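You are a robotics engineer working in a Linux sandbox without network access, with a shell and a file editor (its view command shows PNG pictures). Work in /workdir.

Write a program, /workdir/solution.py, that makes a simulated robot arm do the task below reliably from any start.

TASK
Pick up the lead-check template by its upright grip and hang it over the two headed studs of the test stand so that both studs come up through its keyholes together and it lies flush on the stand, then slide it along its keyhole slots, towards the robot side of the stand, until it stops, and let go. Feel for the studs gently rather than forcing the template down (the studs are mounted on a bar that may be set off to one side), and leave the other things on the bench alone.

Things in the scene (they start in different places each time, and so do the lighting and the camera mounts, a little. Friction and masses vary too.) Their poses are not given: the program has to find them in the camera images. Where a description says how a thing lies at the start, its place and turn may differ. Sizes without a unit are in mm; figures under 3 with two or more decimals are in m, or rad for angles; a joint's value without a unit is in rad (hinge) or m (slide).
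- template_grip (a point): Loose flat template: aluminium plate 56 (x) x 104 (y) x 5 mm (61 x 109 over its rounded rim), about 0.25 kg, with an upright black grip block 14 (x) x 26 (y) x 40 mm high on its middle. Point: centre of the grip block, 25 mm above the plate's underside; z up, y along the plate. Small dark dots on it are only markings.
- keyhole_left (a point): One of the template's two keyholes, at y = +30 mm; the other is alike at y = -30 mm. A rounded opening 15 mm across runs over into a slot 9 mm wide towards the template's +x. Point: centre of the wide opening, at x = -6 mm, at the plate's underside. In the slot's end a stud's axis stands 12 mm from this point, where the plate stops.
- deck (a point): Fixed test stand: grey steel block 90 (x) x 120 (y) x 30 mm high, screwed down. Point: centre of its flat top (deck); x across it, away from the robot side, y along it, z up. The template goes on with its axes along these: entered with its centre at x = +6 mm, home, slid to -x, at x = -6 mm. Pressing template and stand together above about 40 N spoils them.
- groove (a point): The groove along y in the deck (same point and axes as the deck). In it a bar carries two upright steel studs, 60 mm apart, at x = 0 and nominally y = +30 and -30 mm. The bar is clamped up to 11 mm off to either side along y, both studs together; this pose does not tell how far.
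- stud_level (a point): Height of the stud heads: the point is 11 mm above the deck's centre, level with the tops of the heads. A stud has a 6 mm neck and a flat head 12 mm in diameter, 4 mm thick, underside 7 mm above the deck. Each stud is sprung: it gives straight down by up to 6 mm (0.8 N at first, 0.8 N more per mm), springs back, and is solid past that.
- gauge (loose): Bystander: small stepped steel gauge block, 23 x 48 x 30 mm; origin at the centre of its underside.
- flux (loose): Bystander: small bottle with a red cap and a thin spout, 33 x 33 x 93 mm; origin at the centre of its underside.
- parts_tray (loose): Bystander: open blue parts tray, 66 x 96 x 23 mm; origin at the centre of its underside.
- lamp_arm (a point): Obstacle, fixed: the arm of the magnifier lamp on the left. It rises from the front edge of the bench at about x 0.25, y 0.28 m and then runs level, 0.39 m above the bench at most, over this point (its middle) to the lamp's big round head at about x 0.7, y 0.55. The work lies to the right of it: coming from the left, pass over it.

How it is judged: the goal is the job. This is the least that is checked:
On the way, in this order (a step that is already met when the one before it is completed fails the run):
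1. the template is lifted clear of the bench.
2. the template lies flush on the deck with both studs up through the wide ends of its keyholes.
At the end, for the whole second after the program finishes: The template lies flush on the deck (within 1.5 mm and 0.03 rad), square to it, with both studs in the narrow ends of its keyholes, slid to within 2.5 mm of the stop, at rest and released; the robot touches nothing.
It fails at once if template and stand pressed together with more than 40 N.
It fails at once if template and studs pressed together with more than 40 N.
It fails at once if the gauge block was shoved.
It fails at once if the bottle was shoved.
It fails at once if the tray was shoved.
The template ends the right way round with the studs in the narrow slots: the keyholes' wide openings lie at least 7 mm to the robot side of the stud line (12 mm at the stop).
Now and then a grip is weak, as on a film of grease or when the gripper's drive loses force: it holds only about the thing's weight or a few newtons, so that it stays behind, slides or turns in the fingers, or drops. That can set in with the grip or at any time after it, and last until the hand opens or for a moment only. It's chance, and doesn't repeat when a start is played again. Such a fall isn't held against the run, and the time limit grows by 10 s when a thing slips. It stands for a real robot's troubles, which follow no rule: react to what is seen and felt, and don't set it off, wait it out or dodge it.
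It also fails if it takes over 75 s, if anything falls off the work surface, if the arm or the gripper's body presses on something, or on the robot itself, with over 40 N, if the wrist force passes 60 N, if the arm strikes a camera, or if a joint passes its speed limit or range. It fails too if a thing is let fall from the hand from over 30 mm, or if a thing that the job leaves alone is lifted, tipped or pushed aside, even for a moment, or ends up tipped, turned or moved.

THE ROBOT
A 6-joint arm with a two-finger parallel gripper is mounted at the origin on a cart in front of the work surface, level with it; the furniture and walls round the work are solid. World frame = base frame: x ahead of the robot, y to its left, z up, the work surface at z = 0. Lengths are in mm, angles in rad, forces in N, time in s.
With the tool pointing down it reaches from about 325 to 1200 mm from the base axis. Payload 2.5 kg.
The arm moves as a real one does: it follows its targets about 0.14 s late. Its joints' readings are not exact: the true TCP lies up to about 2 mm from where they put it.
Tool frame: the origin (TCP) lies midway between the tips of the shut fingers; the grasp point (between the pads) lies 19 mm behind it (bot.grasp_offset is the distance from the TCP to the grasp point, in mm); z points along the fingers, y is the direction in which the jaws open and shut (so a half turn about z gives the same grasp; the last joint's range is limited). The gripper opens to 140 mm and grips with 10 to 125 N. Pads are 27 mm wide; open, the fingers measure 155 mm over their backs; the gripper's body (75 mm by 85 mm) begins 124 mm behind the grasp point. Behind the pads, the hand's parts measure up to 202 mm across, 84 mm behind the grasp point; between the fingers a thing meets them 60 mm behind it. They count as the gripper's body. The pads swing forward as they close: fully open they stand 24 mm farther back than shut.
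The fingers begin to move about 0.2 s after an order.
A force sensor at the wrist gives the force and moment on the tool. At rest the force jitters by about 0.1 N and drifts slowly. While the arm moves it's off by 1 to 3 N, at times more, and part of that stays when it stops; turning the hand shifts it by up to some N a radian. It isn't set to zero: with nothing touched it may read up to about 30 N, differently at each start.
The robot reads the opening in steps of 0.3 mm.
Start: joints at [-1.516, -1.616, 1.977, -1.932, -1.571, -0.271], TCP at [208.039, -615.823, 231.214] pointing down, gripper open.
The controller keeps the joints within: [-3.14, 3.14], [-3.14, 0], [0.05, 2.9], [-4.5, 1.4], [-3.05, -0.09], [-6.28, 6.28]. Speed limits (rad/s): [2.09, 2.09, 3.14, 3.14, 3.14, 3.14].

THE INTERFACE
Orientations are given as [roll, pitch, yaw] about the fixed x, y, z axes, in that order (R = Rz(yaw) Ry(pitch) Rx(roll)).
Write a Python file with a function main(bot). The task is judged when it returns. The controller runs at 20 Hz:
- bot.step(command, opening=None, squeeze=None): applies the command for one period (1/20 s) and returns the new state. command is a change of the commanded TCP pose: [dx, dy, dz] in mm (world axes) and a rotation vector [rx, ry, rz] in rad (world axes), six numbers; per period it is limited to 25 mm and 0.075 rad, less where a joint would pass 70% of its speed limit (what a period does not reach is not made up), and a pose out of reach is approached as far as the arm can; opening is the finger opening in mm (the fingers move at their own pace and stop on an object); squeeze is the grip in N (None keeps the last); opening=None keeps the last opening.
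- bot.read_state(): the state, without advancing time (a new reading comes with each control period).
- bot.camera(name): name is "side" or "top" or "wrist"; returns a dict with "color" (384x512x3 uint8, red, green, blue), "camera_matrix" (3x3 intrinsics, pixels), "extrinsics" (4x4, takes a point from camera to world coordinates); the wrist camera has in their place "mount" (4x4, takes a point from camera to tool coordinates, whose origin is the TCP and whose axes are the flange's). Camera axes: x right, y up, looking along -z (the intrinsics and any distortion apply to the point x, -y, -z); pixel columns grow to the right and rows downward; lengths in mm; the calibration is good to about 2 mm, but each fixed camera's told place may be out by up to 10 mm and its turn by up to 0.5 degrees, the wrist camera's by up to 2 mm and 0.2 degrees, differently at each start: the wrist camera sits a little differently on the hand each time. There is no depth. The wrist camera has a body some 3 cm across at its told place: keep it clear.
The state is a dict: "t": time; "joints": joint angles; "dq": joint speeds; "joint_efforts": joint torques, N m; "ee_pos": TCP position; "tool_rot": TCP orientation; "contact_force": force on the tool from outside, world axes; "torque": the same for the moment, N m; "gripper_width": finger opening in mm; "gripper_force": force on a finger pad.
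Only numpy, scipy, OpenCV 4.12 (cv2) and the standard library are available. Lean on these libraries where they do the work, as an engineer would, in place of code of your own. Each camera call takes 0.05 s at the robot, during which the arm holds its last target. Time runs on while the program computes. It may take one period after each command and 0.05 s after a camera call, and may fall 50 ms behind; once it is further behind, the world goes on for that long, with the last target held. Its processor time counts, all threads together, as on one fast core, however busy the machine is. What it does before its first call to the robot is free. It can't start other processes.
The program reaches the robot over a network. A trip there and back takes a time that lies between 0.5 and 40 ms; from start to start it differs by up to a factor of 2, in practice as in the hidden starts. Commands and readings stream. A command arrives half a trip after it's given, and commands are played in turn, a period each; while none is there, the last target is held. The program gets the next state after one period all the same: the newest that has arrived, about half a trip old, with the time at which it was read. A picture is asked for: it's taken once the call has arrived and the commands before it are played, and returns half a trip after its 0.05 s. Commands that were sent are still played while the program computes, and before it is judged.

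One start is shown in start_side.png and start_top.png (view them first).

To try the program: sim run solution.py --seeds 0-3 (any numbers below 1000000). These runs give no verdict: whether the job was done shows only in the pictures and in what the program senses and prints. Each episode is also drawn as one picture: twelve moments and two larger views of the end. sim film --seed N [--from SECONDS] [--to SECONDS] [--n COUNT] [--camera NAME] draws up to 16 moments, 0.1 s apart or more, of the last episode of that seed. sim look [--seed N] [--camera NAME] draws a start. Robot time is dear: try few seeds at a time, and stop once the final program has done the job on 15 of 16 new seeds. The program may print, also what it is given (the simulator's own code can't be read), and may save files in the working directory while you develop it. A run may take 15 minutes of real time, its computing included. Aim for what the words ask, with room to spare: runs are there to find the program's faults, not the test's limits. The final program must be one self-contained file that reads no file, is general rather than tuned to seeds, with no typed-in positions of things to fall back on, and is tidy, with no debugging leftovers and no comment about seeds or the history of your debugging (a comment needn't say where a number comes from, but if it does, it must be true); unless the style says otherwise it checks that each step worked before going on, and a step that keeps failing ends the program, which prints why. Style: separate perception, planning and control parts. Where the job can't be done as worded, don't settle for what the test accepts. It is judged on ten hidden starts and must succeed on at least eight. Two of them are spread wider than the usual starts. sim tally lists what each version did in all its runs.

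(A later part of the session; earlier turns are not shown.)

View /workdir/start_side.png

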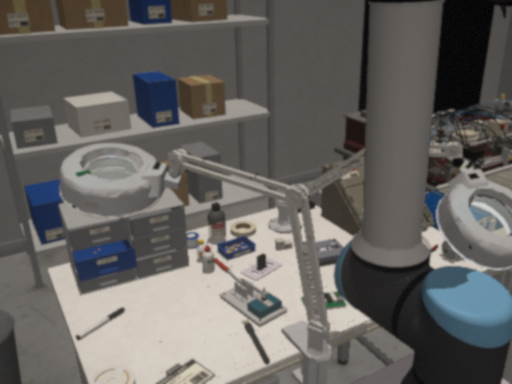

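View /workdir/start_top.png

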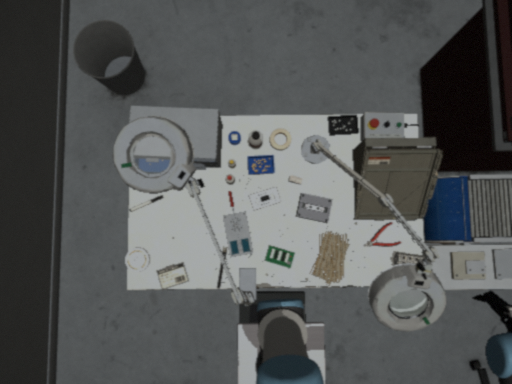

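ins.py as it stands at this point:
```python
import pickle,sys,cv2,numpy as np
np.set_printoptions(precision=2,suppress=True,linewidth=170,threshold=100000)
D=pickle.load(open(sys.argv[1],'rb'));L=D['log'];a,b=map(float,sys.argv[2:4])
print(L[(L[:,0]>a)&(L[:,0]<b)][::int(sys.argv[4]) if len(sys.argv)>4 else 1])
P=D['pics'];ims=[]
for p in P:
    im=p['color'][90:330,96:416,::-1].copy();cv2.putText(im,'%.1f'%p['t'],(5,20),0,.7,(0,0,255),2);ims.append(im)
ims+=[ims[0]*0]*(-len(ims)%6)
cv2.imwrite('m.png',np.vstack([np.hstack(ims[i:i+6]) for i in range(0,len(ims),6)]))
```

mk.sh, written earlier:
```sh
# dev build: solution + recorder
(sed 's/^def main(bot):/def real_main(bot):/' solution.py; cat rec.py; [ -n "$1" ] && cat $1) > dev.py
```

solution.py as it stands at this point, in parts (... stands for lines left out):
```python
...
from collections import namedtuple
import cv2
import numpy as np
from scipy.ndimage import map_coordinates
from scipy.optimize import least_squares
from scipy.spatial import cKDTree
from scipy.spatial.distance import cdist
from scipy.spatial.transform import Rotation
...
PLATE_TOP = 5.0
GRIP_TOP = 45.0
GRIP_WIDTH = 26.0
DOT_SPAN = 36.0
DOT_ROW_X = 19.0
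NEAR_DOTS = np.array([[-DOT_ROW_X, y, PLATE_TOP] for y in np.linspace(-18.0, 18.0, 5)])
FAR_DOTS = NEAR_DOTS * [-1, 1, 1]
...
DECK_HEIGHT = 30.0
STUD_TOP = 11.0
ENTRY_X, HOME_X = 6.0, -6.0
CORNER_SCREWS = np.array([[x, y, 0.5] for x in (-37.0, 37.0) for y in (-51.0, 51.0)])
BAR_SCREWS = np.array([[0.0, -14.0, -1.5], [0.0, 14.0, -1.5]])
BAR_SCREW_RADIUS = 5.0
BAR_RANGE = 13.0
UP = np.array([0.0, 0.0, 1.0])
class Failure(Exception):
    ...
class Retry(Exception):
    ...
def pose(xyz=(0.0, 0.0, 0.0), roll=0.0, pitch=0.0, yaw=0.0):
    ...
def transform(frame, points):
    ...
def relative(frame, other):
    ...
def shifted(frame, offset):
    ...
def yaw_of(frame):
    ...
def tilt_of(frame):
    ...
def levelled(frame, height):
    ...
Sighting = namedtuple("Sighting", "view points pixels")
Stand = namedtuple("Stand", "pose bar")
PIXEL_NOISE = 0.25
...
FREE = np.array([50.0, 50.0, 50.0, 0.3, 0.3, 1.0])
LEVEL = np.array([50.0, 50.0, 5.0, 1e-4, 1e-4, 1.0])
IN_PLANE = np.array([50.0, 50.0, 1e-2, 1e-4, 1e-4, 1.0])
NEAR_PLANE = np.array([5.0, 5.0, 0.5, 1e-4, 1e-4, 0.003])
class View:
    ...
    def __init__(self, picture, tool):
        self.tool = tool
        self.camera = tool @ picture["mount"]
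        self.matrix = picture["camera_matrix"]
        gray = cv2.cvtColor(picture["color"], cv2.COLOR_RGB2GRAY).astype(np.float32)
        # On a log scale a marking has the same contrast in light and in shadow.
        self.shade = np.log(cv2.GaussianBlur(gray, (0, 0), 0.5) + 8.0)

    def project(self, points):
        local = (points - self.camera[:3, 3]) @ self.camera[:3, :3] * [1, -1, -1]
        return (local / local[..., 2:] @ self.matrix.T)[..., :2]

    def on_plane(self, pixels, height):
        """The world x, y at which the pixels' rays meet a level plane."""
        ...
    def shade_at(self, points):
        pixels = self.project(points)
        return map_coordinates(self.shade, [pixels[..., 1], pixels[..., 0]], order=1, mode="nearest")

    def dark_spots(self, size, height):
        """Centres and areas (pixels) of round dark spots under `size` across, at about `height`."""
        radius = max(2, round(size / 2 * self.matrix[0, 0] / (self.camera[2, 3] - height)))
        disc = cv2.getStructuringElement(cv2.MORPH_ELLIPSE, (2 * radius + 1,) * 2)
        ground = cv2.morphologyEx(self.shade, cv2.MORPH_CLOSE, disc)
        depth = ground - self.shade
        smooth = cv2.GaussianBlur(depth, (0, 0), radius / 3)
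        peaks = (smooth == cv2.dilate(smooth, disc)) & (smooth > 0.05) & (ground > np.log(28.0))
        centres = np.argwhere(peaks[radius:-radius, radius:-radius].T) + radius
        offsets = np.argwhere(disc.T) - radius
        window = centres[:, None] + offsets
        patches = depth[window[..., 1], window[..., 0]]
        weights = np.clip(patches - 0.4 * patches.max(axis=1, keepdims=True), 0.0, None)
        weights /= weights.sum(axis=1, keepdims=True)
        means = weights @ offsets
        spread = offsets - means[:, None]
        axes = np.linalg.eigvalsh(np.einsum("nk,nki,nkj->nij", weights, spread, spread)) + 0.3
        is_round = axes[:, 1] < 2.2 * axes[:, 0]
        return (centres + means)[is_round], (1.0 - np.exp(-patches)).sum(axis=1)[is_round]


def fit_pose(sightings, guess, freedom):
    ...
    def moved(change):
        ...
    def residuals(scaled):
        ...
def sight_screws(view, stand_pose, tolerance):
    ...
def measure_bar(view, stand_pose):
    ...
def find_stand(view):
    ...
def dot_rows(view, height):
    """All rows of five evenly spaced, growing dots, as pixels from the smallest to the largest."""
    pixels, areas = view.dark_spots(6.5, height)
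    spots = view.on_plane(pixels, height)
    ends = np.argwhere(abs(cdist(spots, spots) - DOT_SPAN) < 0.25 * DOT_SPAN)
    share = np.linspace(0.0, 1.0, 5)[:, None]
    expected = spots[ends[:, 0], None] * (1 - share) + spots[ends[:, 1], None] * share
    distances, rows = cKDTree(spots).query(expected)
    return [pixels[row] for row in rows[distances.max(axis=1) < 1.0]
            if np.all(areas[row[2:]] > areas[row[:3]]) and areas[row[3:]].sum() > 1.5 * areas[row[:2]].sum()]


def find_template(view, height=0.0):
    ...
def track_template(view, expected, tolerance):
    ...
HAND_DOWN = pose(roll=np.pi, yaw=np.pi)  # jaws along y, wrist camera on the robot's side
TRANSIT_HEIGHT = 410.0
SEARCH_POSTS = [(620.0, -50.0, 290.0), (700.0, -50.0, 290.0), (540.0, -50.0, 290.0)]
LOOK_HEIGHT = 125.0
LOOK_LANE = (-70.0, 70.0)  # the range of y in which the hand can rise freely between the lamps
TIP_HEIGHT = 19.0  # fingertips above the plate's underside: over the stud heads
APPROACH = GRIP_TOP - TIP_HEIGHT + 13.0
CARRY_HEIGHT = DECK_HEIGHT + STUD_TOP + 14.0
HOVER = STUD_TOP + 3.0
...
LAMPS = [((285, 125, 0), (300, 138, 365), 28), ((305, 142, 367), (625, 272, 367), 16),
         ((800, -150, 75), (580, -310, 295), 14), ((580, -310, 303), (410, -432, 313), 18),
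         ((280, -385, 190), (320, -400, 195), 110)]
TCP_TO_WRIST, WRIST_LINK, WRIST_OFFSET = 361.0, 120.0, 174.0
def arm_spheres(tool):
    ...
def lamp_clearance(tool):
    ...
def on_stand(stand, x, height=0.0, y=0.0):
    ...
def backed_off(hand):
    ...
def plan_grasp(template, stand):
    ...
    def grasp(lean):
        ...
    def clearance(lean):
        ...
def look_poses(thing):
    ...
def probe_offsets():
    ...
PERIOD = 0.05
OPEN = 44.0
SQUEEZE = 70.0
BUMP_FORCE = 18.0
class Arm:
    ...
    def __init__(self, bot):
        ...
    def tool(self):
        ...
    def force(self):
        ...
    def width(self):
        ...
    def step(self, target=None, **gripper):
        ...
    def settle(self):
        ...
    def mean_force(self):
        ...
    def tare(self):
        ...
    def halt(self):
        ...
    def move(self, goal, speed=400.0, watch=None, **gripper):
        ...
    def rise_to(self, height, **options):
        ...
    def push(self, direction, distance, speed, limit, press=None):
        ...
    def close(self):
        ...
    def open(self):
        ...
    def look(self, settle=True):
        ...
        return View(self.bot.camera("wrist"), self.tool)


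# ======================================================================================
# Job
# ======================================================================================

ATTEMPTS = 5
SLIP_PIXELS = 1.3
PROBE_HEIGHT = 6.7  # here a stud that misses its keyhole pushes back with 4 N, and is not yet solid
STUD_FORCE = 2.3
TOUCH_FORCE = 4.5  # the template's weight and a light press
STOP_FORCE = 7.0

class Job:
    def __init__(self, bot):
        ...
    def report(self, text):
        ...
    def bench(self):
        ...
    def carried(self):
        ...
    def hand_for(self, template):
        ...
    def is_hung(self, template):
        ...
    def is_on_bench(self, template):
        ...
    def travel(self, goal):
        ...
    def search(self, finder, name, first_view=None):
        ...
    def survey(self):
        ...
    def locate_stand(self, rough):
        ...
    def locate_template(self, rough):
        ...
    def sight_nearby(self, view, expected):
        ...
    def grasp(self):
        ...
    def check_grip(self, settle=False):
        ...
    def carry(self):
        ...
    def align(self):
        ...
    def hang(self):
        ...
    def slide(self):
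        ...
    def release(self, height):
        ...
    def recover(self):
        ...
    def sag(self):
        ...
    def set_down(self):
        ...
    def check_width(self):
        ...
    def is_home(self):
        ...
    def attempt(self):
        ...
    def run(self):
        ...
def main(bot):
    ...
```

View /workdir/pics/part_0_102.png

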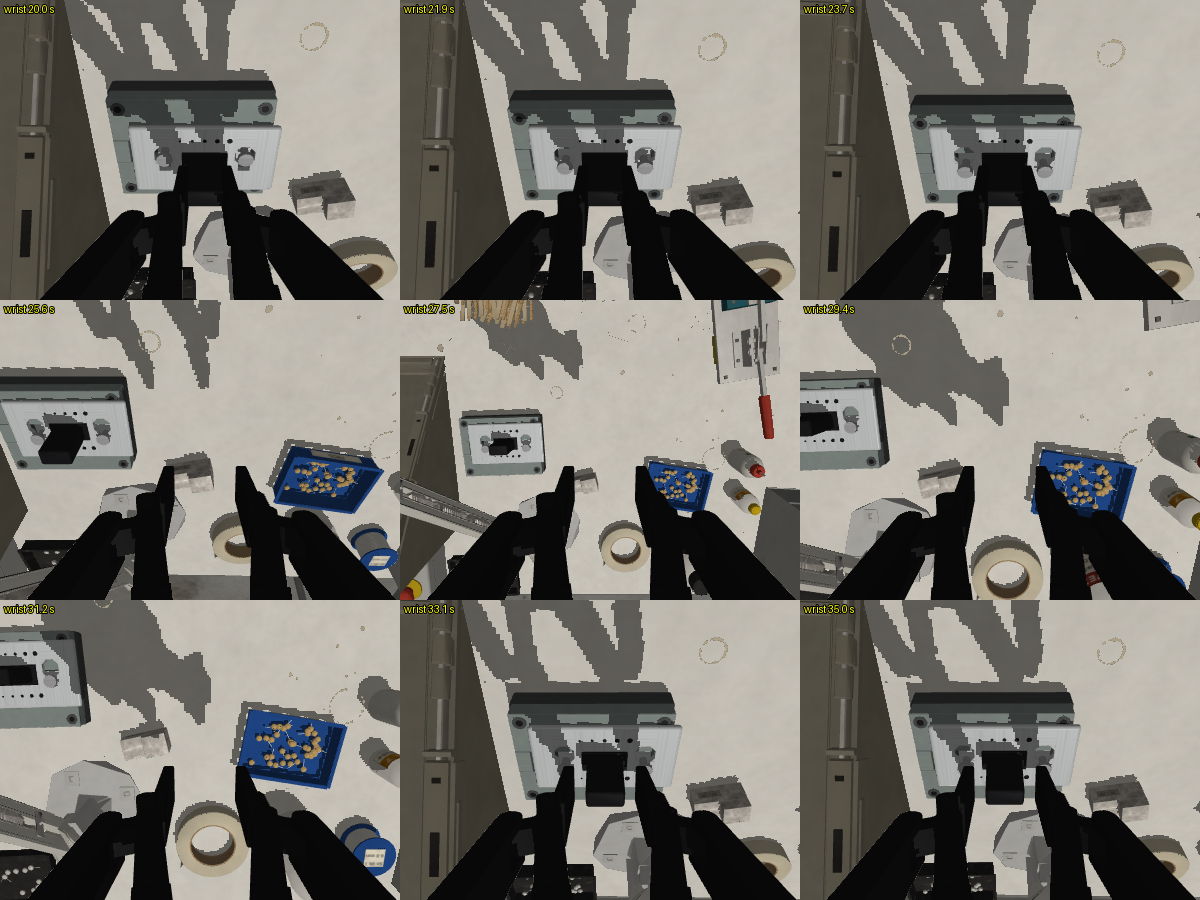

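```bash
cd /workdir; sed 's/^ATTEMPTS = 5/ATTEMPTS = 2/' -i solution.py; sh mk.sh; sed 's/^ATTEMPTS = 2/ATTEMPTS = 5/' -i solution.py; sim run dev.py --seeds 102,11,25
```

```text
seed 102: ran (44.38 s)
  peaks (forces smoothed over 0.04 s; joint_speed as a share of its limit): {'wrist_N': 9.76, 'joint_speed': 0.67}
  printed:
      6.0 s  stand at [ 660.3 -202.2], turned 0.03, bar set off by 9.5
      9.0 s  template at [ 5.717e+02 -4.360e+01  3.000e-01], turned -0.25, tilted 0.00
     13.8 s  template lifted
     14.5 s  the template slipped in the fingers; trying again
     26.7 s  template at [ 5.702e+02 -4.310e+01  3.000e-01], turned -0.25, tilted 0.00
     31.3 s  template lifted
     38.0 s  template on the deck, felt at a height of 0.3
     41.0 s  the slide was stopped
     43.0 s  done: the template lies 0.0 from the stop, 0.1 aside, turned 0.006
    rec/4.6_-3.7.pk
seed 11: ran (25.23 s)
  peaks (forces smoothed over 0.04 s; joint_speed as a share of its limit): {'wrist_N': 9.34, 'joint_speed': 0.67}
  printed:
      5.9 s  stand at [536.7  28.5], turned -0.19, bar set off by -7.9
      8.0 s  template at [ 5.505e+02 -1.260e+02  2.000e-01], turned 0.03, tilted 0.00
     12.7 s  template lifted
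     18.8 s  template on the deck, felt at a height of -0.1
     21.9 s  the slide was stopped
     23.8 s  done: the template lies 0.0 from the stop, 0.1 aside, turned -0.004
    rec/-3.5_2.3.pk
seed 25: ran (44.73 s)
  peaks (forces smoothed over 0.04 s; joint_speed as a share of its limit): {'wrist_N': 40.76, 'joint_speed': 0.67}
  printed:
      5.9 s  stand at [ 565.6 -164.4], turned 0.14, bar set off by -7.6
      8.0 s  template at [563.9  21.2   2.4], turned 0.07, tilted 0.00
     12.6 s  template lifted
     18.9 s  a stud is in the way
     21.9 s  a stud is in the way
     22.3 s  the hand ran into something; trying again
     31.3 s  template lifted
     38.2 s  template on the deck, felt at a height of 0.9
     41.3 s  the slide was stopped
     43.3 s  done: the template lies -0.0 from the stop, 0.0 aside, turned -0.001
    rec/0.6_-3.8.pk
seed 11 drawn, picture: /workdir/pics/film_12_11.png
seed 25 drawn, picture: /workdir/pics/film_12_25.png
seed 102 drawn, picture: /workdir/pics/film_12_102.png
3 run
```

```bash
cd /workdir; python3 ins.py rec/0.6_-3.8.pk 16.3 24 2; cp m.png m2.png; python3 ins.py rec/4.6_-3.7.pk 13 22 4
```

View /workdir/m2.png

View /workdir/m.png

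```text
[[  16.31  572.37 -168.93   65.45    0.49   -2.49   -2.18   22.33   73.99    0.43    0.32   -0.99]
 [  16.41  572.64 -168.72   64.83    0.4    -2.93   -1.96   22.33   73.99    0.      0.      0.  ]
 [  16.51  573.   -168.43   63.89    0.51   -2.68   -2.     22.33   73.98    0.      0.      0.  ]
 [  16.61  573.11 -168.35   63.58    0.37   -2.9    -2.19   22.33   73.99    0.      0.      0.  ]
 [  16.71  573.14 -168.3    63.46    0.26   -2.91   -1.91   22.33   73.99    0.      0.      0.  ]
 [  16.81  573.18 -168.33   63.49    0.26   -3.1    -1.96   22.33   73.98    0.      0.      0.  ]
 [  16.91  573.21 -168.3    63.48    0.39   -3.01   -1.88   22.33   73.99    0.      0.     -0.45]
 [  17.01  573.22 -168.31   63.06    0.31   -2.95   -1.89   22.33   73.98    0.      0.     -0.45]
 [  17.11  573.18 -168.36   62.3     0.64   -2.63   -2.41   22.33   73.98    0.      0.     -0.45]
 [  17.21  573.18 -168.3    61.41    0.13   -2.86   -1.87   22.33   73.99    0.      0.     -0.45]
 [  17.31  573.16 -168.32   60.53    0.57   -2.9    -2.06   22.33   73.99    0.      0.     -0.45]
 [  17.41  573.13 -168.3    59.59    0.58   -2.7    -1.87   22.33   73.98    0.      0.     -0.45]
 [  17.51  573.19 -168.31   58.75    0.01   -2.81   -1.96   22.33   73.98    0.      0.      0.  ]
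 [  17.61  573.17 -168.33   58.02    0.4    -3.18   -2.09   22.33   73.99    0.      0.      0.  ]
 [  17.71  573.15 -168.29   57.74    0.45   -2.95   -1.98   22.33   73.99    0.      0.      0.  ]
 [  17.81  573.17 -168.31   57.73    0.51   -2.88   -1.85   22.33   73.99    0.      0.     -0.25]
 [  17.91  573.17 -168.3    57.58    0.41   -2.9    -1.72   22.33   73.98    0.      0.     -0.25]
 [  18.01  573.2  -168.29   57.24    0.45   -2.73   -1.53   22.33   73.99    0.      0.     -0.25]
 [  18.11  573.18 -168.31   56.78    0.43   -2.82   -1.54   22.33   73.99    0.      0.     -0.25]
 [  18.21  573.18 -168.3    56.28    0.94   -2.82   -1.86   22.33   73.99    0.      0.     -0.25]
 [  18.31  573.18 -168.32   55.8     0.91   -3.1    -1.75   22.33   73.99    0.      0.     -0.25]
 [  18.41  573.15 -168.27   55.25    0.46   -3.31   -1.88   22.33   73.99    0.      0.     -0.25]
 [  18.51  573.19 -168.36   54.82    0.12   -2.38    0.88   22.33   74.24    0.      0.     -0.25]
 [  18.61  573.5  -168.54   54.64   -0.53   -2.08    5.66   22.33   74.72   -0.01   -0.      0.87]
 [  18.71  573.6  -168.63   54.68    0.62   -3.71    2.28   22.33   74.43    0.      0.      0.  ]
 [  18.81  573.48 -168.55   54.8     0.87   -3.59    0.53   22.33   74.23    0.      0.      0.  ]
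 [  19.    573.37 -168.49   54.78    0.81   -3.45    0.2    22.33   74.21    0.      0.      0.85]
 [  19.1   573.22 -168.35   55.05    0.31   -3.38   -2.3    22.33   73.99    0.      0.      2.75]
 [  19.2   573.06 -168.22   57.56    0.57   -3.49   -1.92   22.33   73.99    0.      0.      0.85]
 [  19.38  573.35 -168.38   62.91    0.32   -2.98   -1.75   22.33   74.      0.89    0.13    0.  ]
 [  19.48  574.1  -168.23   63.39   -0.83   -3.19   -1.98   22.33   73.97    0.      0.      0.  ]
 [  19.58  574.39 -168.1    63.3    -3.48   -3.88   -1.65   22.33   74.04    0.      0.      0.  ]
 [  19.68  574.49 -168.05   63.26   -4.04   -3.81   -1.35   22.33   74.06    0.      0.      0.  ]
 [  19.78  574.49 -168.02   63.25   -4.32   -3.66   -1.55   22.33   74.06    0.      0.      0.  ]
 [  19.88  574.49 -168.02   63.23   -4.2    -3.77   -1.39   22.33   74.06    0.      0.     -0.45]
 [  19.98  574.49 -168.08   63.09   -4.24   -3.51   -1.34   22.33   74.07    0.      0.     -0.45]
 [  20.08  574.48 -168.03   62.4    -3.73   -3.68   -1.19   22.33   74.08    0.      0.     -0.45]
 [  20.18  574.49 -168.02   61.61   -4.57   -3.81   -1.05   22.33   74.08    0.      0.     -0.45]
 [  20.28  574.48 -168.02   60.73   -3.89   -3.98   -1.41   22.33   74.08    0.      0.     -0.45]
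 [  20.38  574.47 -168.01   59.83   -4.56   -3.51   -1.07   22.33   74.09    0.      0.     -0.45]
 [  20.48  574.43 -167.97   58.9    -3.93   -3.41   -0.55   22.33   74.1     0.      0.     -0.45]
 [  20.58  574.52 -168.04   58.1    -3.41   -3.51   -1.38   22.33   74.11    0.      0.      0.  ]
 [  20.68  574.53 -168.01   57.62   -3.37   -3.81   -1.04   22.33   74.08    0.      0.      0.  ]
 [  20.78  574.52 -168.     57.49   -3.3    -3.83   -1.06   22.33   74.07    0.      0.      0.  ]
 [  20.88  574.55 -168.     57.46   -3.45   -3.83   -0.94   22.33   74.06    0.      0.     -0.25]
 [  20.98  574.58 -168.06   57.24   -3.22   -3.86   -0.91   22.33   74.06    0.      0.     -0.25]
 [  21.08  574.75 -168.01   56.85    0.74   -2.96   -3.08   22.33   73.83    0.01    0.     -0.25]
 [  21.18  574.9  -168.01   56.48    0.28   -3.09   -1.66   22.33   73.99    0.04    0.     -0.25]
 [  21.28  575.02 -168.04   56.04    0.62   -3.33   -1.66   22.33   73.98    0.04    0.     -0.25]
 [  21.38  575.07 -168.07   55.51    0.89   -2.94   -1.98   22.33   73.98    0.04    0.     -0.25]
 [  21.48  575.17 -168.08   55.06    0.75   -2.93   -2.1    22.33   73.99    0.04    0.     -0.25]
 [  21.58  575.43 -168.18   54.75   -0.01   -2.32    3.27   22.33   74.49    0.04    0.     -0.25]
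 [  21.68  575.73 -168.38   54.6    -0.24   -2.33    6.55   22.33   74.93    0.      0.      0.  ]
 [  21.78  575.63 -168.32   54.73    0.79   -3.72    0.81   22.33   74.27    0.      0.      0.  ]
 [  21.88  575.5  -168.23   54.75    0.66   -3.42    0.15   22.33   74.21    0.      0.      0.  ]
 [  22.07  575.4  -168.21   54.8     0.77   -3.46   -0.76   22.33   74.16    0.      0.      2.22]
 [  22.17  575.11 -168.03   55.87    0.56   -3.2    -2.73   22.33   73.99    0.      0.      2.22]
 [  22.27  574.18 -167.46   58.51    4.63   -7.41  -40.99   22.33   70.2    -0.43    0.26   -6.17]
 [  22.37  574.23 -167.55   59.3    -3.63   -5.09   -0.43   22.33   74.05    0.      0.      0.  ]
 [  22.47  574.44 -167.85   57.91   -3.64   -4.15   -1.74   22.33   74.07    0.      0.      0.  ]
 [  22.57  574.42 -167.83   57.28   -3.12   -4.28   -0.9    22.33   74.09    0.      0.      0.  ]
 [  22.67  574.44 -167.83   57.18   -2.98   -4.39   -0.8    22.33   74.09    0.      0.      0.  ]
 [  22.85  574.48 -167.79   57.14   -1.52   -4.44   -3.3    22.33   73.95    0.      0.      3.06]
 [  22.95  574.24 -167.69   58.76   -2.86   -5.67   -4.16   22.33   73.93    0.      0.      4.9 ]
 [  23.05  574.26 -167.8    64.93   -2.66   -3.59   -4.55   22.33   73.95    0.      0.      3.06]
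 [  23.15  574.85 -167.87   73.11    0.9    -3.24   -1.37   22.33   74.04   -0.02    0.36    0.  ]
 [  23.25  575.08 -167.77   77.83    0.58   -3.66   -1.65   22.33   74.04   -0.1     1.8     0.  ]
 [  23.35  574.84 -166.2    79.02    0.77   -3.93   -2.68   22.33   74.04   -0.18    3.19    0.  ]
 [  23.45  574.6  -162.33   79.31    1.37   -3.62   -1.29   22.33   74.04   -0.25    4.48    0.  ]
 [  23.55  574.22 -155.76   79.36    0.16   -3.27   -0.47   22.33   74.04   -0.31    5.63    0.  ]
 [  23.65  573.71 -146.68   79.34    1.07   -3.77   -1.93   22.33   74.04   -0.37    6.61    0.  ]
 [  23.75  573.11 -135.38   79.34    0.38   -2.41   -1.97   22.33   74.04   -0.41    7.4     0.  ]
 [  23.85  572.39 -122.13   79.33    0.25   -2.46   -2.23   22.33   74.04   -0.44    7.95    0.  ]
 [  23.95  571.6  -107.37   79.32   -0.04   -3.66   -1.77   22.33   74.04   -0.46    8.27    0.  ]]
[[ 13.02 576.73 -44.89  29.4    5.09  -3.43  -3.26  22.97  68.36   0.     0.     0.  ]
 [ 13.3  576.61 -44.87  31.32   5.19  -3.73  -4.14  22.97  68.36   0.     0.     6.61]
 [ 13.58 576.59 -44.83  52.23   4.09  -3.41  -3.55  22.97  68.36   0.     0.     5.24]
 [ 13.87 576.9  -44.98  74.28   5.24  -3.51  -2.47  22.97  68.36   0.64  -0.99   0.  ]
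 [ 14.14 579.68 -49.37  76.76   5.41  -2.47  -3.15  22.97  68.37   2.25  -3.49   0.  ]
 [ 14.43 588.85 -63.61  76.91   4.97  -2.88  -2.83  24.88  29.12   3.53  -5.49   0.  ]
 [ 14.71 602.86 -85.27  76.99   5.27  -4.2   -3.07  22.01  74.18   0.     0.     0.  ]
 [ 14.91 604.27 -87.67  76.73   5.    -3.72  -3.38  22.01  74.18   0.     0.     0.  ]
 [ 15.19 604.4  -87.78  76.88   5.29  -3.68  -3.51  22.01  74.18   0.     0.     3.61]
 [ 15.39 604.19 -87.69  85.97   4.68  -4.82  -3.05  22.01  74.18   0.     0.     3.61]
 [ 15.59 604.36 -87.44 101.02   6.29  -4.15  -1.89  22.01  74.19  -3.03   4.81   0.  ]
 [ 15.79 595.63 -73.82 102.73   6.3   -3.55  -3.23  22.01  74.19  -3.82   6.06   0.  ]
 [ 16.07 578.44 -46.58 102.74   4.96  -3.42  -3.45  22.01  74.19   0.     0.    -0.19]
 [ 16.27 577.04 -44.42 101.94   4.87  -3.39  -2.96  22.01  74.19   0.     0.    -1.58]
 [ 16.48 576.98 -44.35  96.76   5.64  -3.42  -2.32  22.01  74.19   0.     0.    -2.59]
 [ 16.68 576.97 -44.32  87.38   5.78  -3.4   -3.09  22.01  74.19   0.     0.    -2.95]
 [ 16.88 576.98 -44.32  75.98   5.61  -3.48  -3.6   22.01  74.19   0.     0.    -2.59]
 [ 17.07 576.93 -44.29  65.34   4.84  -3.12  -3.97  22.01  74.19   0.     0.    -1.58]
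 [ 17.27 576.92 -44.31  58.28   5.35  -3.44  -3.64  22.01  74.19   0.     0.    -0.19]
 [ 17.48 576.86 -44.27  55.91   5.27  -3.22  -3.26  22.01  74.19   0.     0.     0.  ]
 [ 17.68 576.93 -44.31  55.8    5.32  -3.36  -3.07  22.01  74.19   0.     0.     0.  ]
 [ 17.88 576.94 -44.32  55.77   5.33  -3.35  -3.16  22.01  74.19   0.     0.    -0.45]
 [ 18.07 576.97 -44.31  54.61   4.65  -3.81  -3.11  22.01  74.19   0.     0.    -0.45]
 [ 18.27 576.94 -44.35  52.81   5.3   -3.12  -2.92  22.01  74.19   0.     0.    -0.45]
 [ 18.48 576.96 -44.28  51.03   5.58  -3.74  -2.72  22.01  74.19   0.     0.    -0.45]
 [ 18.68 576.93 -44.3   49.24   4.98  -3.22  -3.    22.01  74.19   0.     0.    -0.45]
 [ 18.88 576.96 -44.35  47.46   5.26  -3.19  -2.8   22.01  74.19   0.     0.    -0.45]
 [ 19.07 576.95 -44.31  45.67   5.47  -3.13  -3.3   22.01  74.19   0.     0.    -0.45]
 [ 19.27 576.92 -44.34  43.85   5.44  -3.37  -3.47  22.01  74.19   0.     0.    -0.45]
 [ 19.48 576.92 -44.32  42.03   5.66  -3.33  -2.95  22.01  74.19   0.     0.    -0.45]
 [ 19.68 576.94 -44.31  40.28   5.33  -3.28  -2.98  22.01  74.19   0.     0.    -0.45]
 [ 19.88 576.89 -44.33  38.45   5.63  -3.35  -3.15  22.01  74.19   0.     0.    -0.45]
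 [ 20.07 576.94 -44.31  36.72   5.81  -3.72  -3.07  22.01  74.19   0.     0.    -0.45]
 [ 20.27 576.96 -44.33  34.93   5.46  -3.47  -3.02  22.01  74.19   0.     0.    -0.45]
 [ 20.48 576.92 -44.32  33.08   4.99  -3.46  -3.25  22.01  74.19   0.     0.    -0.45]
 [ 20.68 576.96 -44.31  31.31   5.13  -3.36  -3.19  22.01  74.19   0.     0.    -0.45]
 [ 20.88 576.95 -44.33  29.52   5.22  -3.21  -3.26  22.01  74.19   0.     0.    -0.45]
 [ 21.07 577.42 -44.53  28.23   2.96  -2.67   7.13  22.01  75.34  -0.09   0.     1.46]
 [ 21.27 577.32 -44.58  28.39   5.59  -3.55  -0.23  22.01  74.57   0.     0.     0.  ]
 [ 21.48 577.1  -44.39  28.37   5.16  -3.22  -0.59  44.02   0.     0.     0.     0.  ]
 [ 21.76 577.05 -44.41  28.4    5.26  -3.23  -0.93  44.02   0.    -1.28   0.33   3.12]
 [ 21.96 573.4  -43.5   36.9    6.14  -2.56  -0.61  44.02   0.    -2.41   0.61   5.86]]
```

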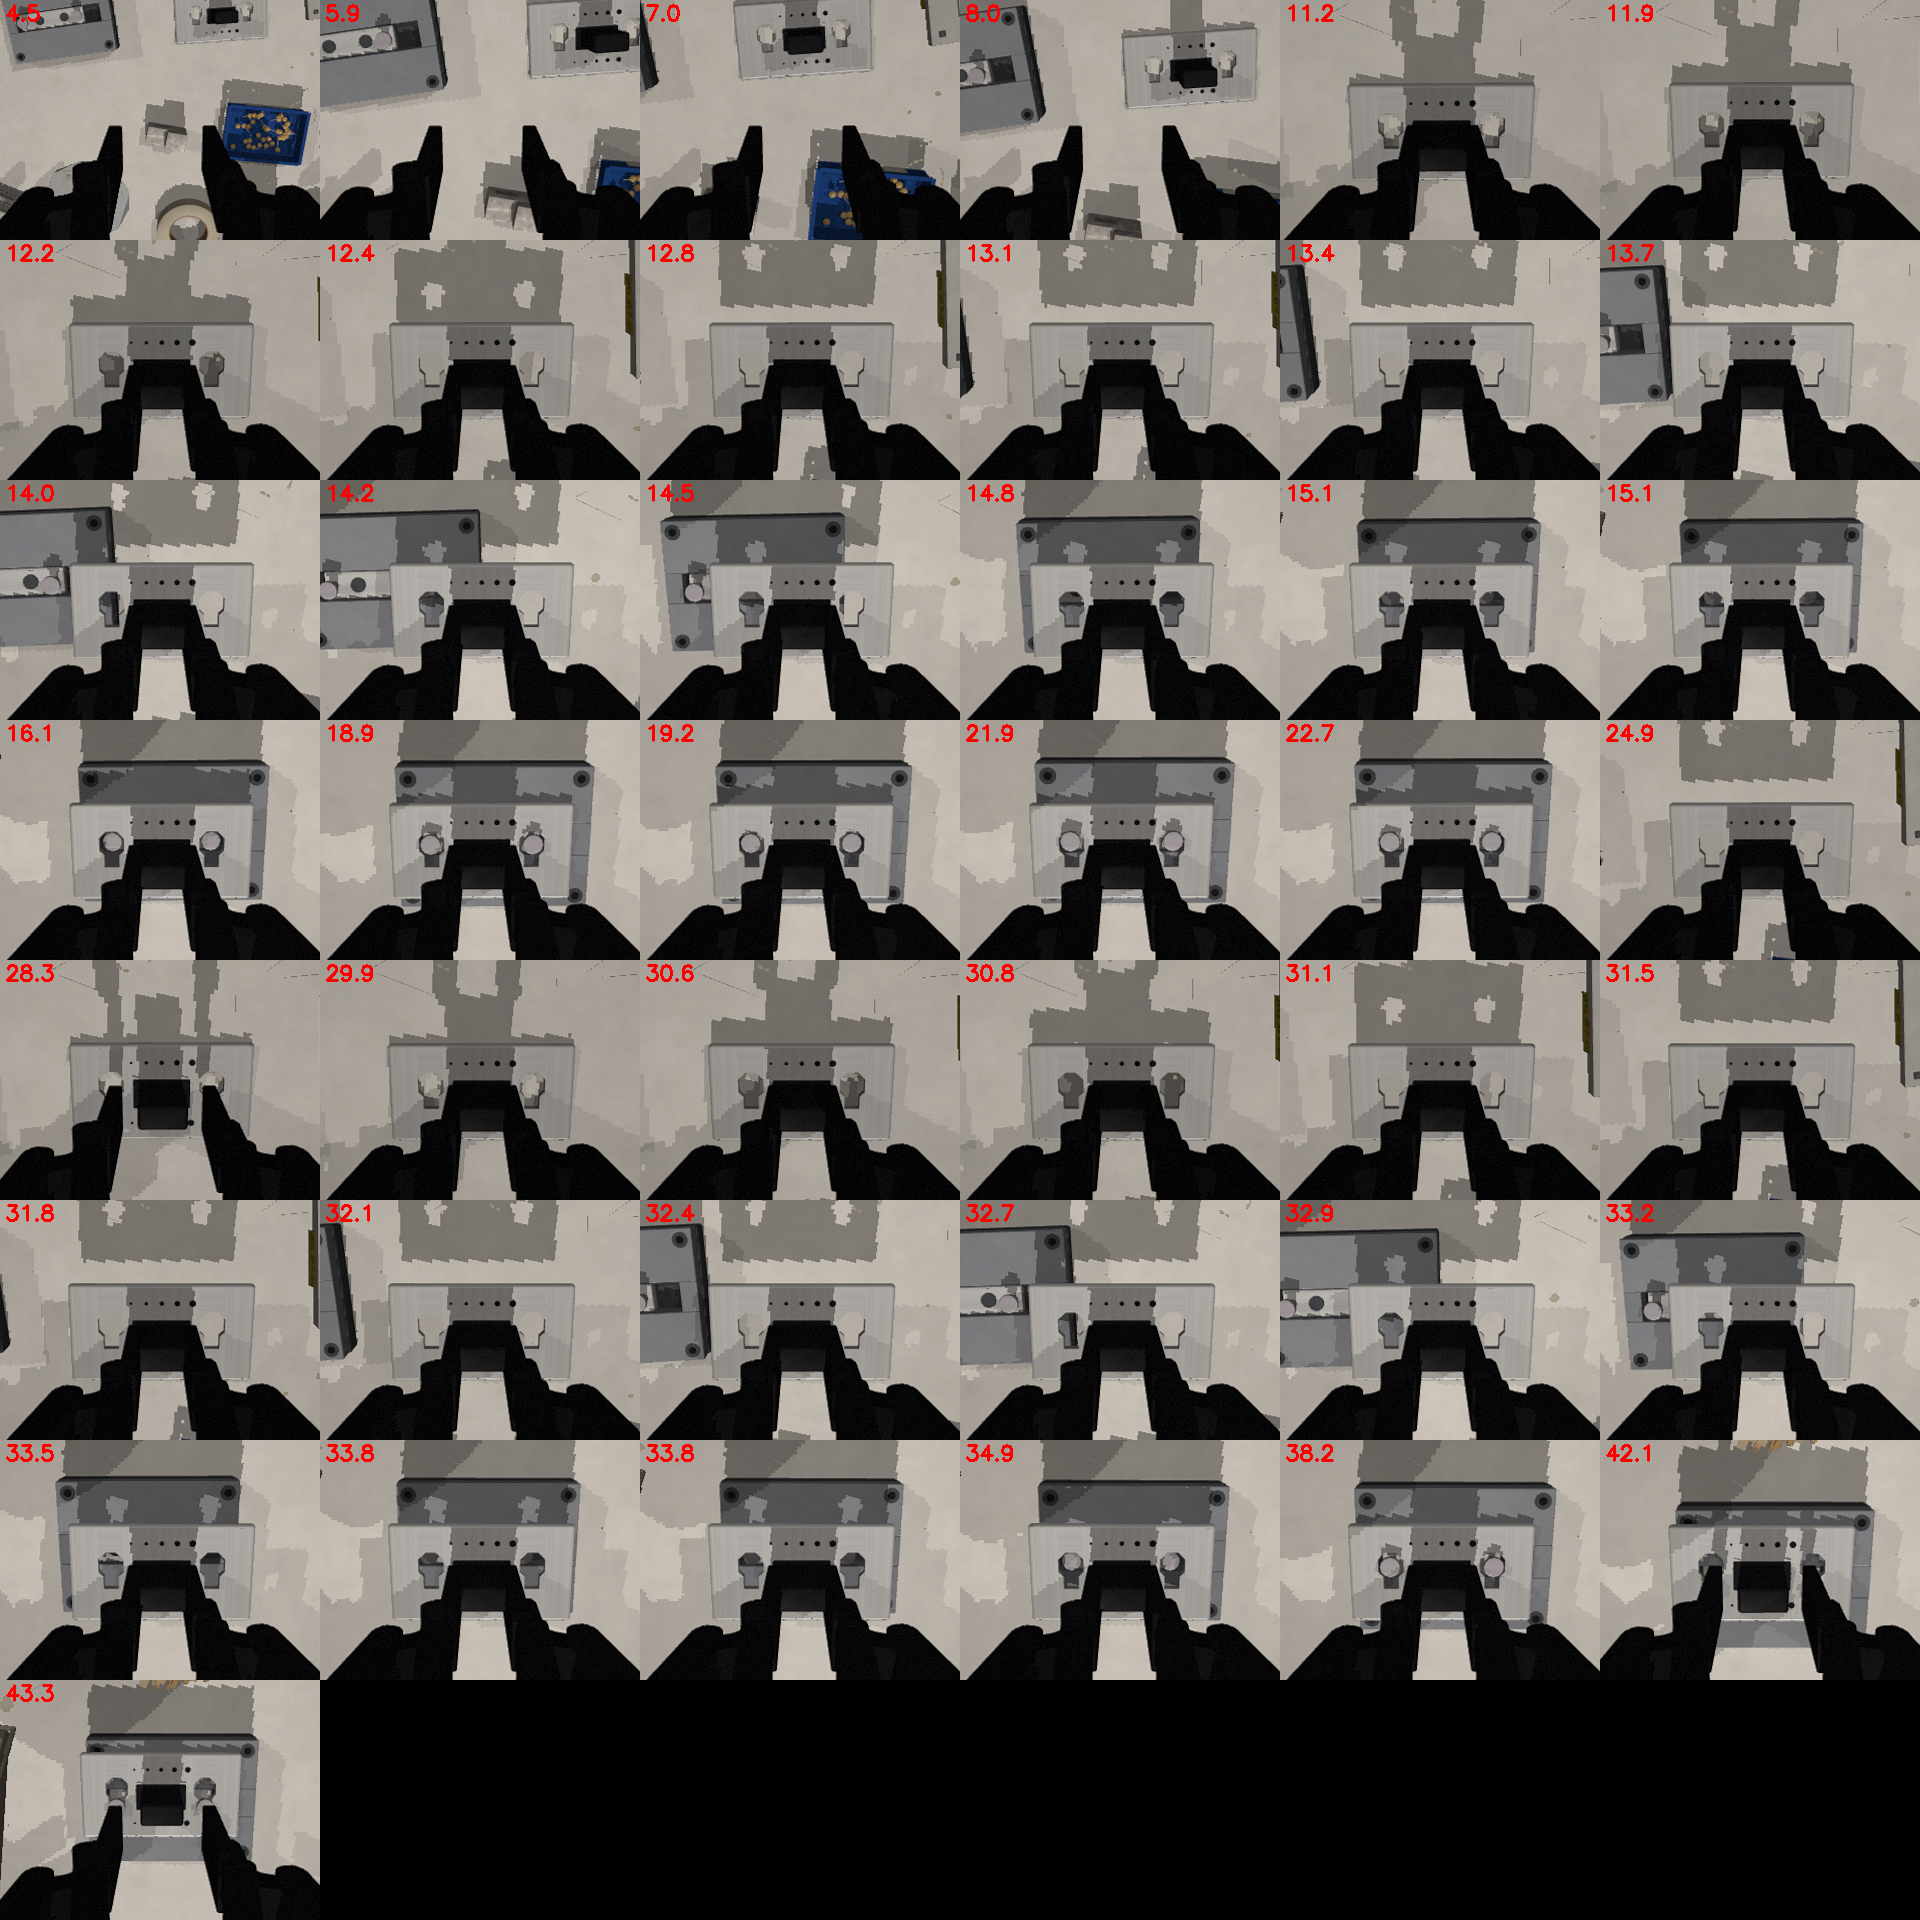

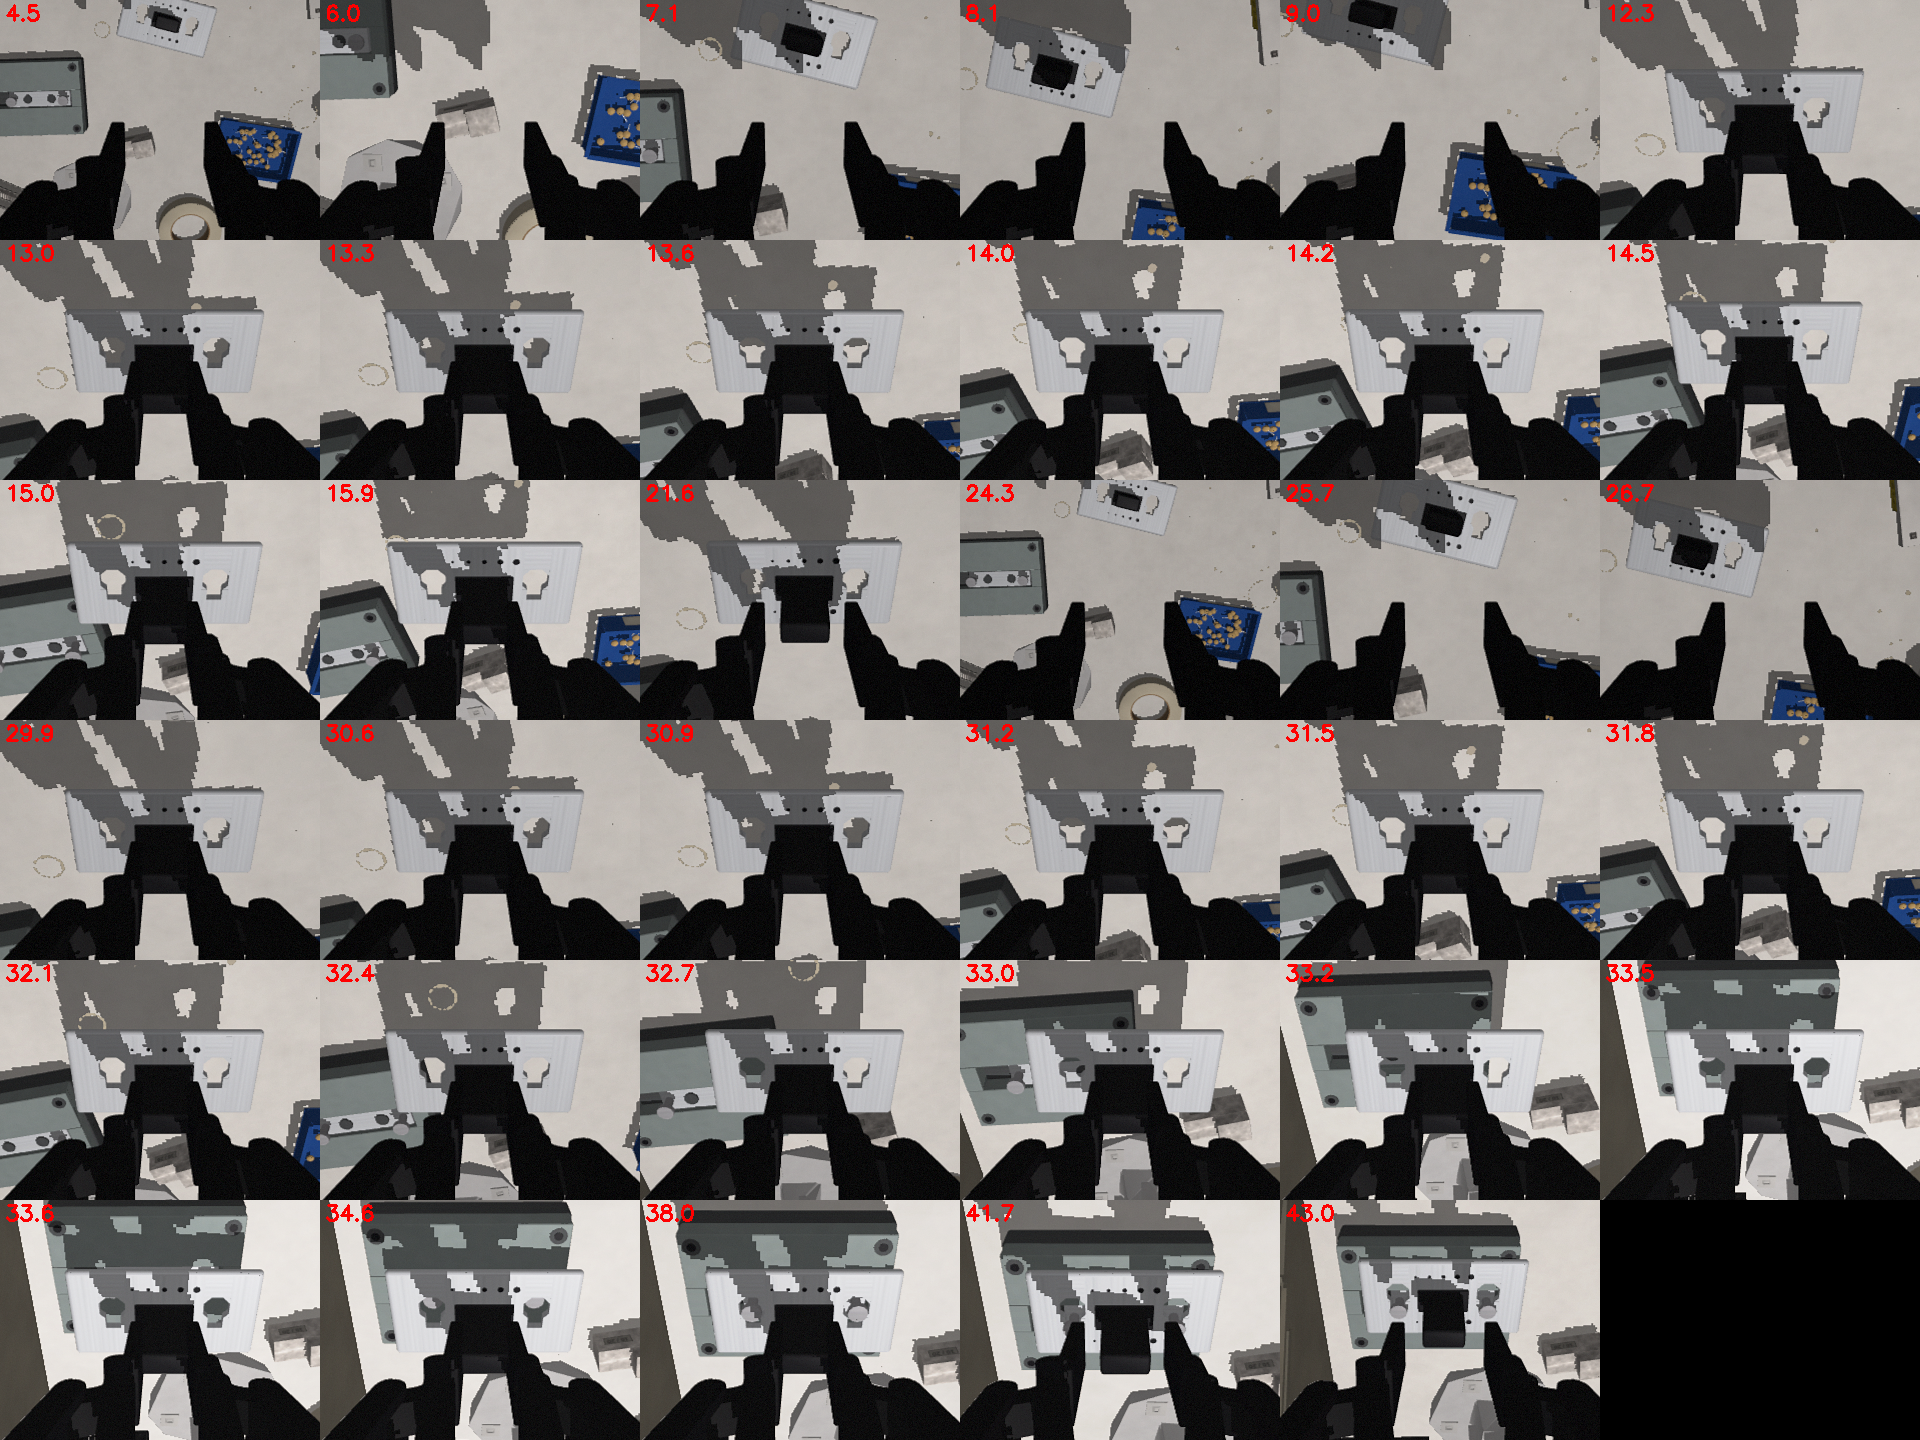

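```bash
cd /workdir; cp solution.py old.py; python3 - <<'E'
s=open('solution.py').read()
i=s.index("        gray = cv2.cvtColor");j=s.index("    def project")
s=s[:i]+'''        gray = cv2.cvtColor(picture["color"], cv2.COLOR_RGB2GRAY).astype(np.float32)
        self.gray = cv2.GaussianBlur(gray, (0, 0), 0.5) + 8.0

'''+s[j:]
s=s.replace('''        pixels = self.project(points)
        return map_coordinates(self.shade, [pixels[..., 1], pixels[..., 0]], order=1, mode="nearest")''','''        """Brightness on a log scale, on which a contrast is the same in light and in shadow."""
        pixels = self.project(points)
        return np.log(map_coordinates(self.gray, [pixels[..., 1], pixels[..., 0]], order=1, mode="nearest"))''')
i=s.index("        ground = cv2.morph");j=s.index("        centres = np.argwhere(peaks")
s=s[:i]+'''        ground = cv2.morphologyEx(self.gray, cv2.MORPH_CLOSE, disc)
        # In reciprocal brightness a black marking stands out far more than a ragged shadow.
        depth = 1.0 / self.gray - 1.0 / ground
        smooth = cv2.GaussianBlur(depth, (0, 0), radius / 4)
        peaks = (smooth == cv2.dilate(smooth, disc)) & (smooth * ground > 0.07) & (ground > 28.0)
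'''+s[j:]
s=s.replace("(1.0 - np.exp(-patches)).sum(axis=1)[is_round]","patches.sum(axis=1)[is_round]").replace("Centres and areas (pixels)","Centres (pixels) and strengths")
s=s.replace("pixels, areas = view","pixels, strengths = view").replace("if np.all(areas[row[2:]] > areas[row[:3]]) and areas[row[3:]].sum() > 1.5 * areas[row[:2]].sum()]","if strengths[row[3:]].min() > strengths[row[:2]].max()\n            and strengths[row[3:]].sum() > 1.8 * strengths[row[:2]].sum()]")
open('solution.py','w').write(s)
E
cat > t5.py <<'E'
import pickle,glob,numpy as np,old,solution as new
np.set_printoptions(precision=2,suppress=True,linewidth=190)
for f in sorted(glob.glob('rec/*.pk')):
    P=pickle.load(open(f,'rb'))['pics'];print(f)
    for m in (old,new):
        r=''
        for p in P:
            v=m.View(dict(color=p['color'],camera_matrix=p['K'],mount=p['mount']),p['tool']);z=0 if p['tool'][2,3]>110 else p['tool'][2,3]-20
            r+=str(len(m.dot_rows(v,z+5)))
            if p['tool'][2,3]>110:r+='s' if m.find_stand(v) else '-'
        print('  ',r)
for f in ('rec/0.6_-3.8.pk','rec/4.6_-3.7.pk'):
  for p in pickle.load(open(f,'rb'))['pics'][4:]:
    v=new.View(dict(color=p['color'],camera_matrix=p['K'],mount=p['mount']),p['tool'])
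    for r in new.dot_rows(v,p['tool'][2,3]-15)[:1]:print('%.1f'%p['t'],r[:,0],r[:,1],'%.2f'%np.polyfit(range(5),r[:,0],1)[0])
E
python3 t5.py
```

```text
rec/-3.5_2.3.pk
   2s2s2s2s111111111111111
   2s2s2s2s111111111111111
rec/0.6_-3.8.pk
   2s2s2-2s111111111111111111111111111111111111111
   2s2s2-2s111111111111111111111111111111111111111
rec/4.6_-3.7.pk
   2s1s1-1-2-11110000002s2-1-10110011000111011
   2s1s1-1-2-11111000012s1-1-11110111111111111
rec/81.56_-4.47.pk
   2s2s2-2-111111111111111111
   2s2s2-2-111111111111111111
rec/81.56_-4.48.pk
   2s1s1-1-2-11110000100111001-2-0-0-01-2-0-0-01-2-0-0-01-2-0-0-00
   2s1s1-1-2-11111011111111110-2-0-0-11-2-0-0-11-2-0-0-10-2-0-0-10
11.2 [226.36 241.77 257.43 272.69 287.81] [193.28 193.25 193.14 193.13 192.71] 15.38
11.9 [226.91 242.12 257.52 272.53 287.6 ] [192.03 192.34 192.31 192.28 192.12] 15.18
12.2 [226.95 242.17 257.52 272.74 287.3 ] [192.   192.36 192.33 192.38 192.12] 15.13
12.4 [227.   242.16 257.45 272.72 287.54] [192.   192.28 192.2  192.16 192.11] 15.16
12.8 [226.98 242.14 257.43 272.79 287.36] [192.   192.39 192.35 192.3  192.16] 15.14
13.1 [227.   242.19 257.4  272.7  287.91] [192.   192.33 192.18 192.17 192.06] 15.23
13.4 [227.   242.15 257.37 272.74 287.57] [192.   192.4  192.13 192.34 191.96] 15.17
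13.7 [227.   242.19 257.42 272.65 287.7 ] [192.   192.37 192.21 192.29 192.06] 15.19
14.0 [227.   242.17 257.38 272.63 287.18] [192.1  192.35 192.17 192.28 192.02] 15.08
14.2 [227.   242.19 257.39 272.64 287.81] [192.   192.26 192.13 192.19 191.96] 15.21
14.5 [227.   242.15 257.4  272.75 287.83] [192.   192.33 192.17 192.23 192.11] 15.23
14.8 [227.   242.12 257.42 272.71 287.97] [192.13 192.34 192.18 192.26 192.04] 15.25
15.1 [227.   242.28 257.39 272.82 287.74] [192.   192.22 192.21 192.26 192.15] 15.20
15.1 [227.   242.28 257.24 272.86 287.75] [192.   192.28 192.28 192.26 191.79] 15.21
16.1 [227.   242.21 257.36 272.74 287.98] [192.   192.25 192.14 192.35 191.98] 15.25
18.9 [226.96 242.09 257.45 272.69 287.88] [192.02 192.35 192.3  192.05 191.97] 15.24
19.2 [227.   242.28 257.42 272.7  287.75] [192.   192.26 192.27 192.05 191.98] 15.19
21.9 [227.   242.13 257.44 272.5  287.91] [192.   192.42 192.08 192.12 191.97] 15.22
22.7 [226.9  242.25 257.43 272.9  288.04] [192.   192.21 192.04 192.   192.  ] 15.29
24.9 [226.94 242.17 257.51 272.96 287.46] [192.06 192.34 192.31 192.12 192.65] 15.18
28.3 [226.93 241.92 257.26 272.56 287.82] [192.77 192.48 192.43 192.6  192.38] 15.24
29.9 [226.51 241.85 257.32 272.98 287.96] [193.01 193.3  193.1  193.27 193.39] 15.40
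30.6 [226.41 241.93 257.48 273.06 288.06] [193.14 193.44 193.33 193.18 193.24] 15.44
30.8 [226.49 241.92 257.47 272.9  287.61] [193.11 193.25 193.36 193.36 193.22] 15.32
31.1 [226.49 241.97 257.51 272.98 288.05] [193.11 193.37 193.42 193.25 193.36] 15.41
31.5 [226.45 241.97 257.43 272.93 288.1 ] [193.09 193.25 193.33 193.23 193.4 ] 15.43
31.8 [226.52 241.99 257.52 272.98 287.96] [193.04 193.3  193.3  193.41 193.47] 15.39
32.1 [226.49 241.99 257.54 272.87 288.41] [193.12 193.31 193.26 193.23 193.38] 15.47
32.4 [226.47 241.88 257.4  273.09 287.5 ] [193.12 193.36 193.51 193.31 193.22] 15.33
32.7 [226.67 241.93 257.49 272.91 288.06] [193.05 193.39 193.29 193.24 193.39] 15.38
32.9 [226.43 241.87 257.34 273.05 288.1 ] [193.06 193.26 193.19 193.32 193.27] 15.45
33.2 [226.42 241.93 257.48 272.95 288.2 ] [193.02 193.44 193.23 193.29 193.41] 15.46
33.5 [226.9  241.92 257.49 273.17 288.5 ] [193.01 193.43 193.12 193.23 193.26] 15.45
33.8 [226.65 242.   257.63 272.98 288.38] [192.99 193.34 193.12 193.25 193.39] 15.45
33.8 [226.73 241.97 257.55 272.86 288.24] [193.   193.35 193.12 193.33 193.48] 15.39
34.9 [226.48 241.96 257.63 273.01 288.41] [193.09 193.33 193.24 193.34 193.31] 15.49
38.2 [226.35 241.81 257.42 272.82 288.36] [193.   193.29 193.24 193.17 193.17] 15.50
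42.1 [226.97 242.4  257.89 273.13 288.73] [194.   194.4  194.28 194.42 194.37] 15.43
43.3 [229.87 243.26 256.5  270.08 283.42] [179.19 179.33 179.53 179.7  179.41] 13.39
12.3 [227.91 244.   260.22 276.36 292.61] [179.75 179.44 179.66 179.52 179.56] 16.18
13.0 [227.88 243.86 260.12 276.17 292.65] [179.75 179.03 179.56 179.73 179.62] 16.19
13.3 [227.93 244.03 260.14 276.41 292.55] [179.78 179.39 179.63 179.56 179.58] 16.16
13.6 [227.91 243.85 259.99 276.24 292.58] [179.77 179.44 179.45 179.76 179.51] 16.17
14.0 [227.89 244.31 260.12 276.01 292.57] [179.75 179.17 179.55 179.75 179.55] 16.10
21.6 [228.   244.19 259.99 275.89 291.86] [170.96 170.74 170.6  170.68 170.51] 15.94
29.9 [227.79 244.14 259.97 276.35 292.49] [179.83 179.37 179.42 179.69 179.56] 16.16
30.6 [227.78 243.84 260.04 276.68 292.48] [179.83 179.27 179.54 179.56 179.57] 16.22
30.9 [227.77 243.82 260.17 276.07 292.53] [179.83 179.15 179.44 179.53 179.55] 16.18
31.2 [227.74 244.02 260.   276.41 292.54] [179.8  179.36 179.41 179.54 179.5 ] 16.20
31.8 [227.62 244.31 259.97 276.52 292.52] [179.91 179.36 179.47 179.69 179.56] 16.20
32.1 [227.79 244.   259.95 276.42 292.47] [179.82 179.16 179.52 179.58 179.55] 16.18
32.4 [228.   243.8  260.01 276.3  292.54] [179.92 179.35 179.42 179.51 179.49] 16.16
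32.7 [227.48 243.83 260.09 276.38 292.54] [179.68 179.34 179.41 179.7  179.5 ] 16.27
33.0 [227.61 243.8  259.94 276.39 292.53] [179.58 179.3  179.45 179.59 179.49] 16.24
33.2 [227.7  243.83 260.03 276.31 292.5 ] [179.56 179.3  179.51 179.5  179.53] 16.21
33.5 [227.71 243.81 260.03 276.33 292.58] [179.45 179.33 179.45 179.5  179.48] 16.22
33.6 [227.71 243.94 259.89 276.34 292.58] [179.41 179.35 179.46 179.52 179.5 ] 16.21
34.6 [227.7  243.93 260.01 276.44 292.56] [179.44 179.32 179.51 179.44 179.51] 16.22
38.0 [227.3  243.82 259.96 276.26 292.53] [179.49 179.31 179.45 179.46 179.47] 16.29
41.7 [227.96 244.29 260.34 276.13 292.62] [180.66 180.23 180.1  180.08 180.39] 16.11
43.0 [231.23 245.1  259.13 272.95 285.61] [167.08 166.69 166.44 166.53 166.71] 13.66
```

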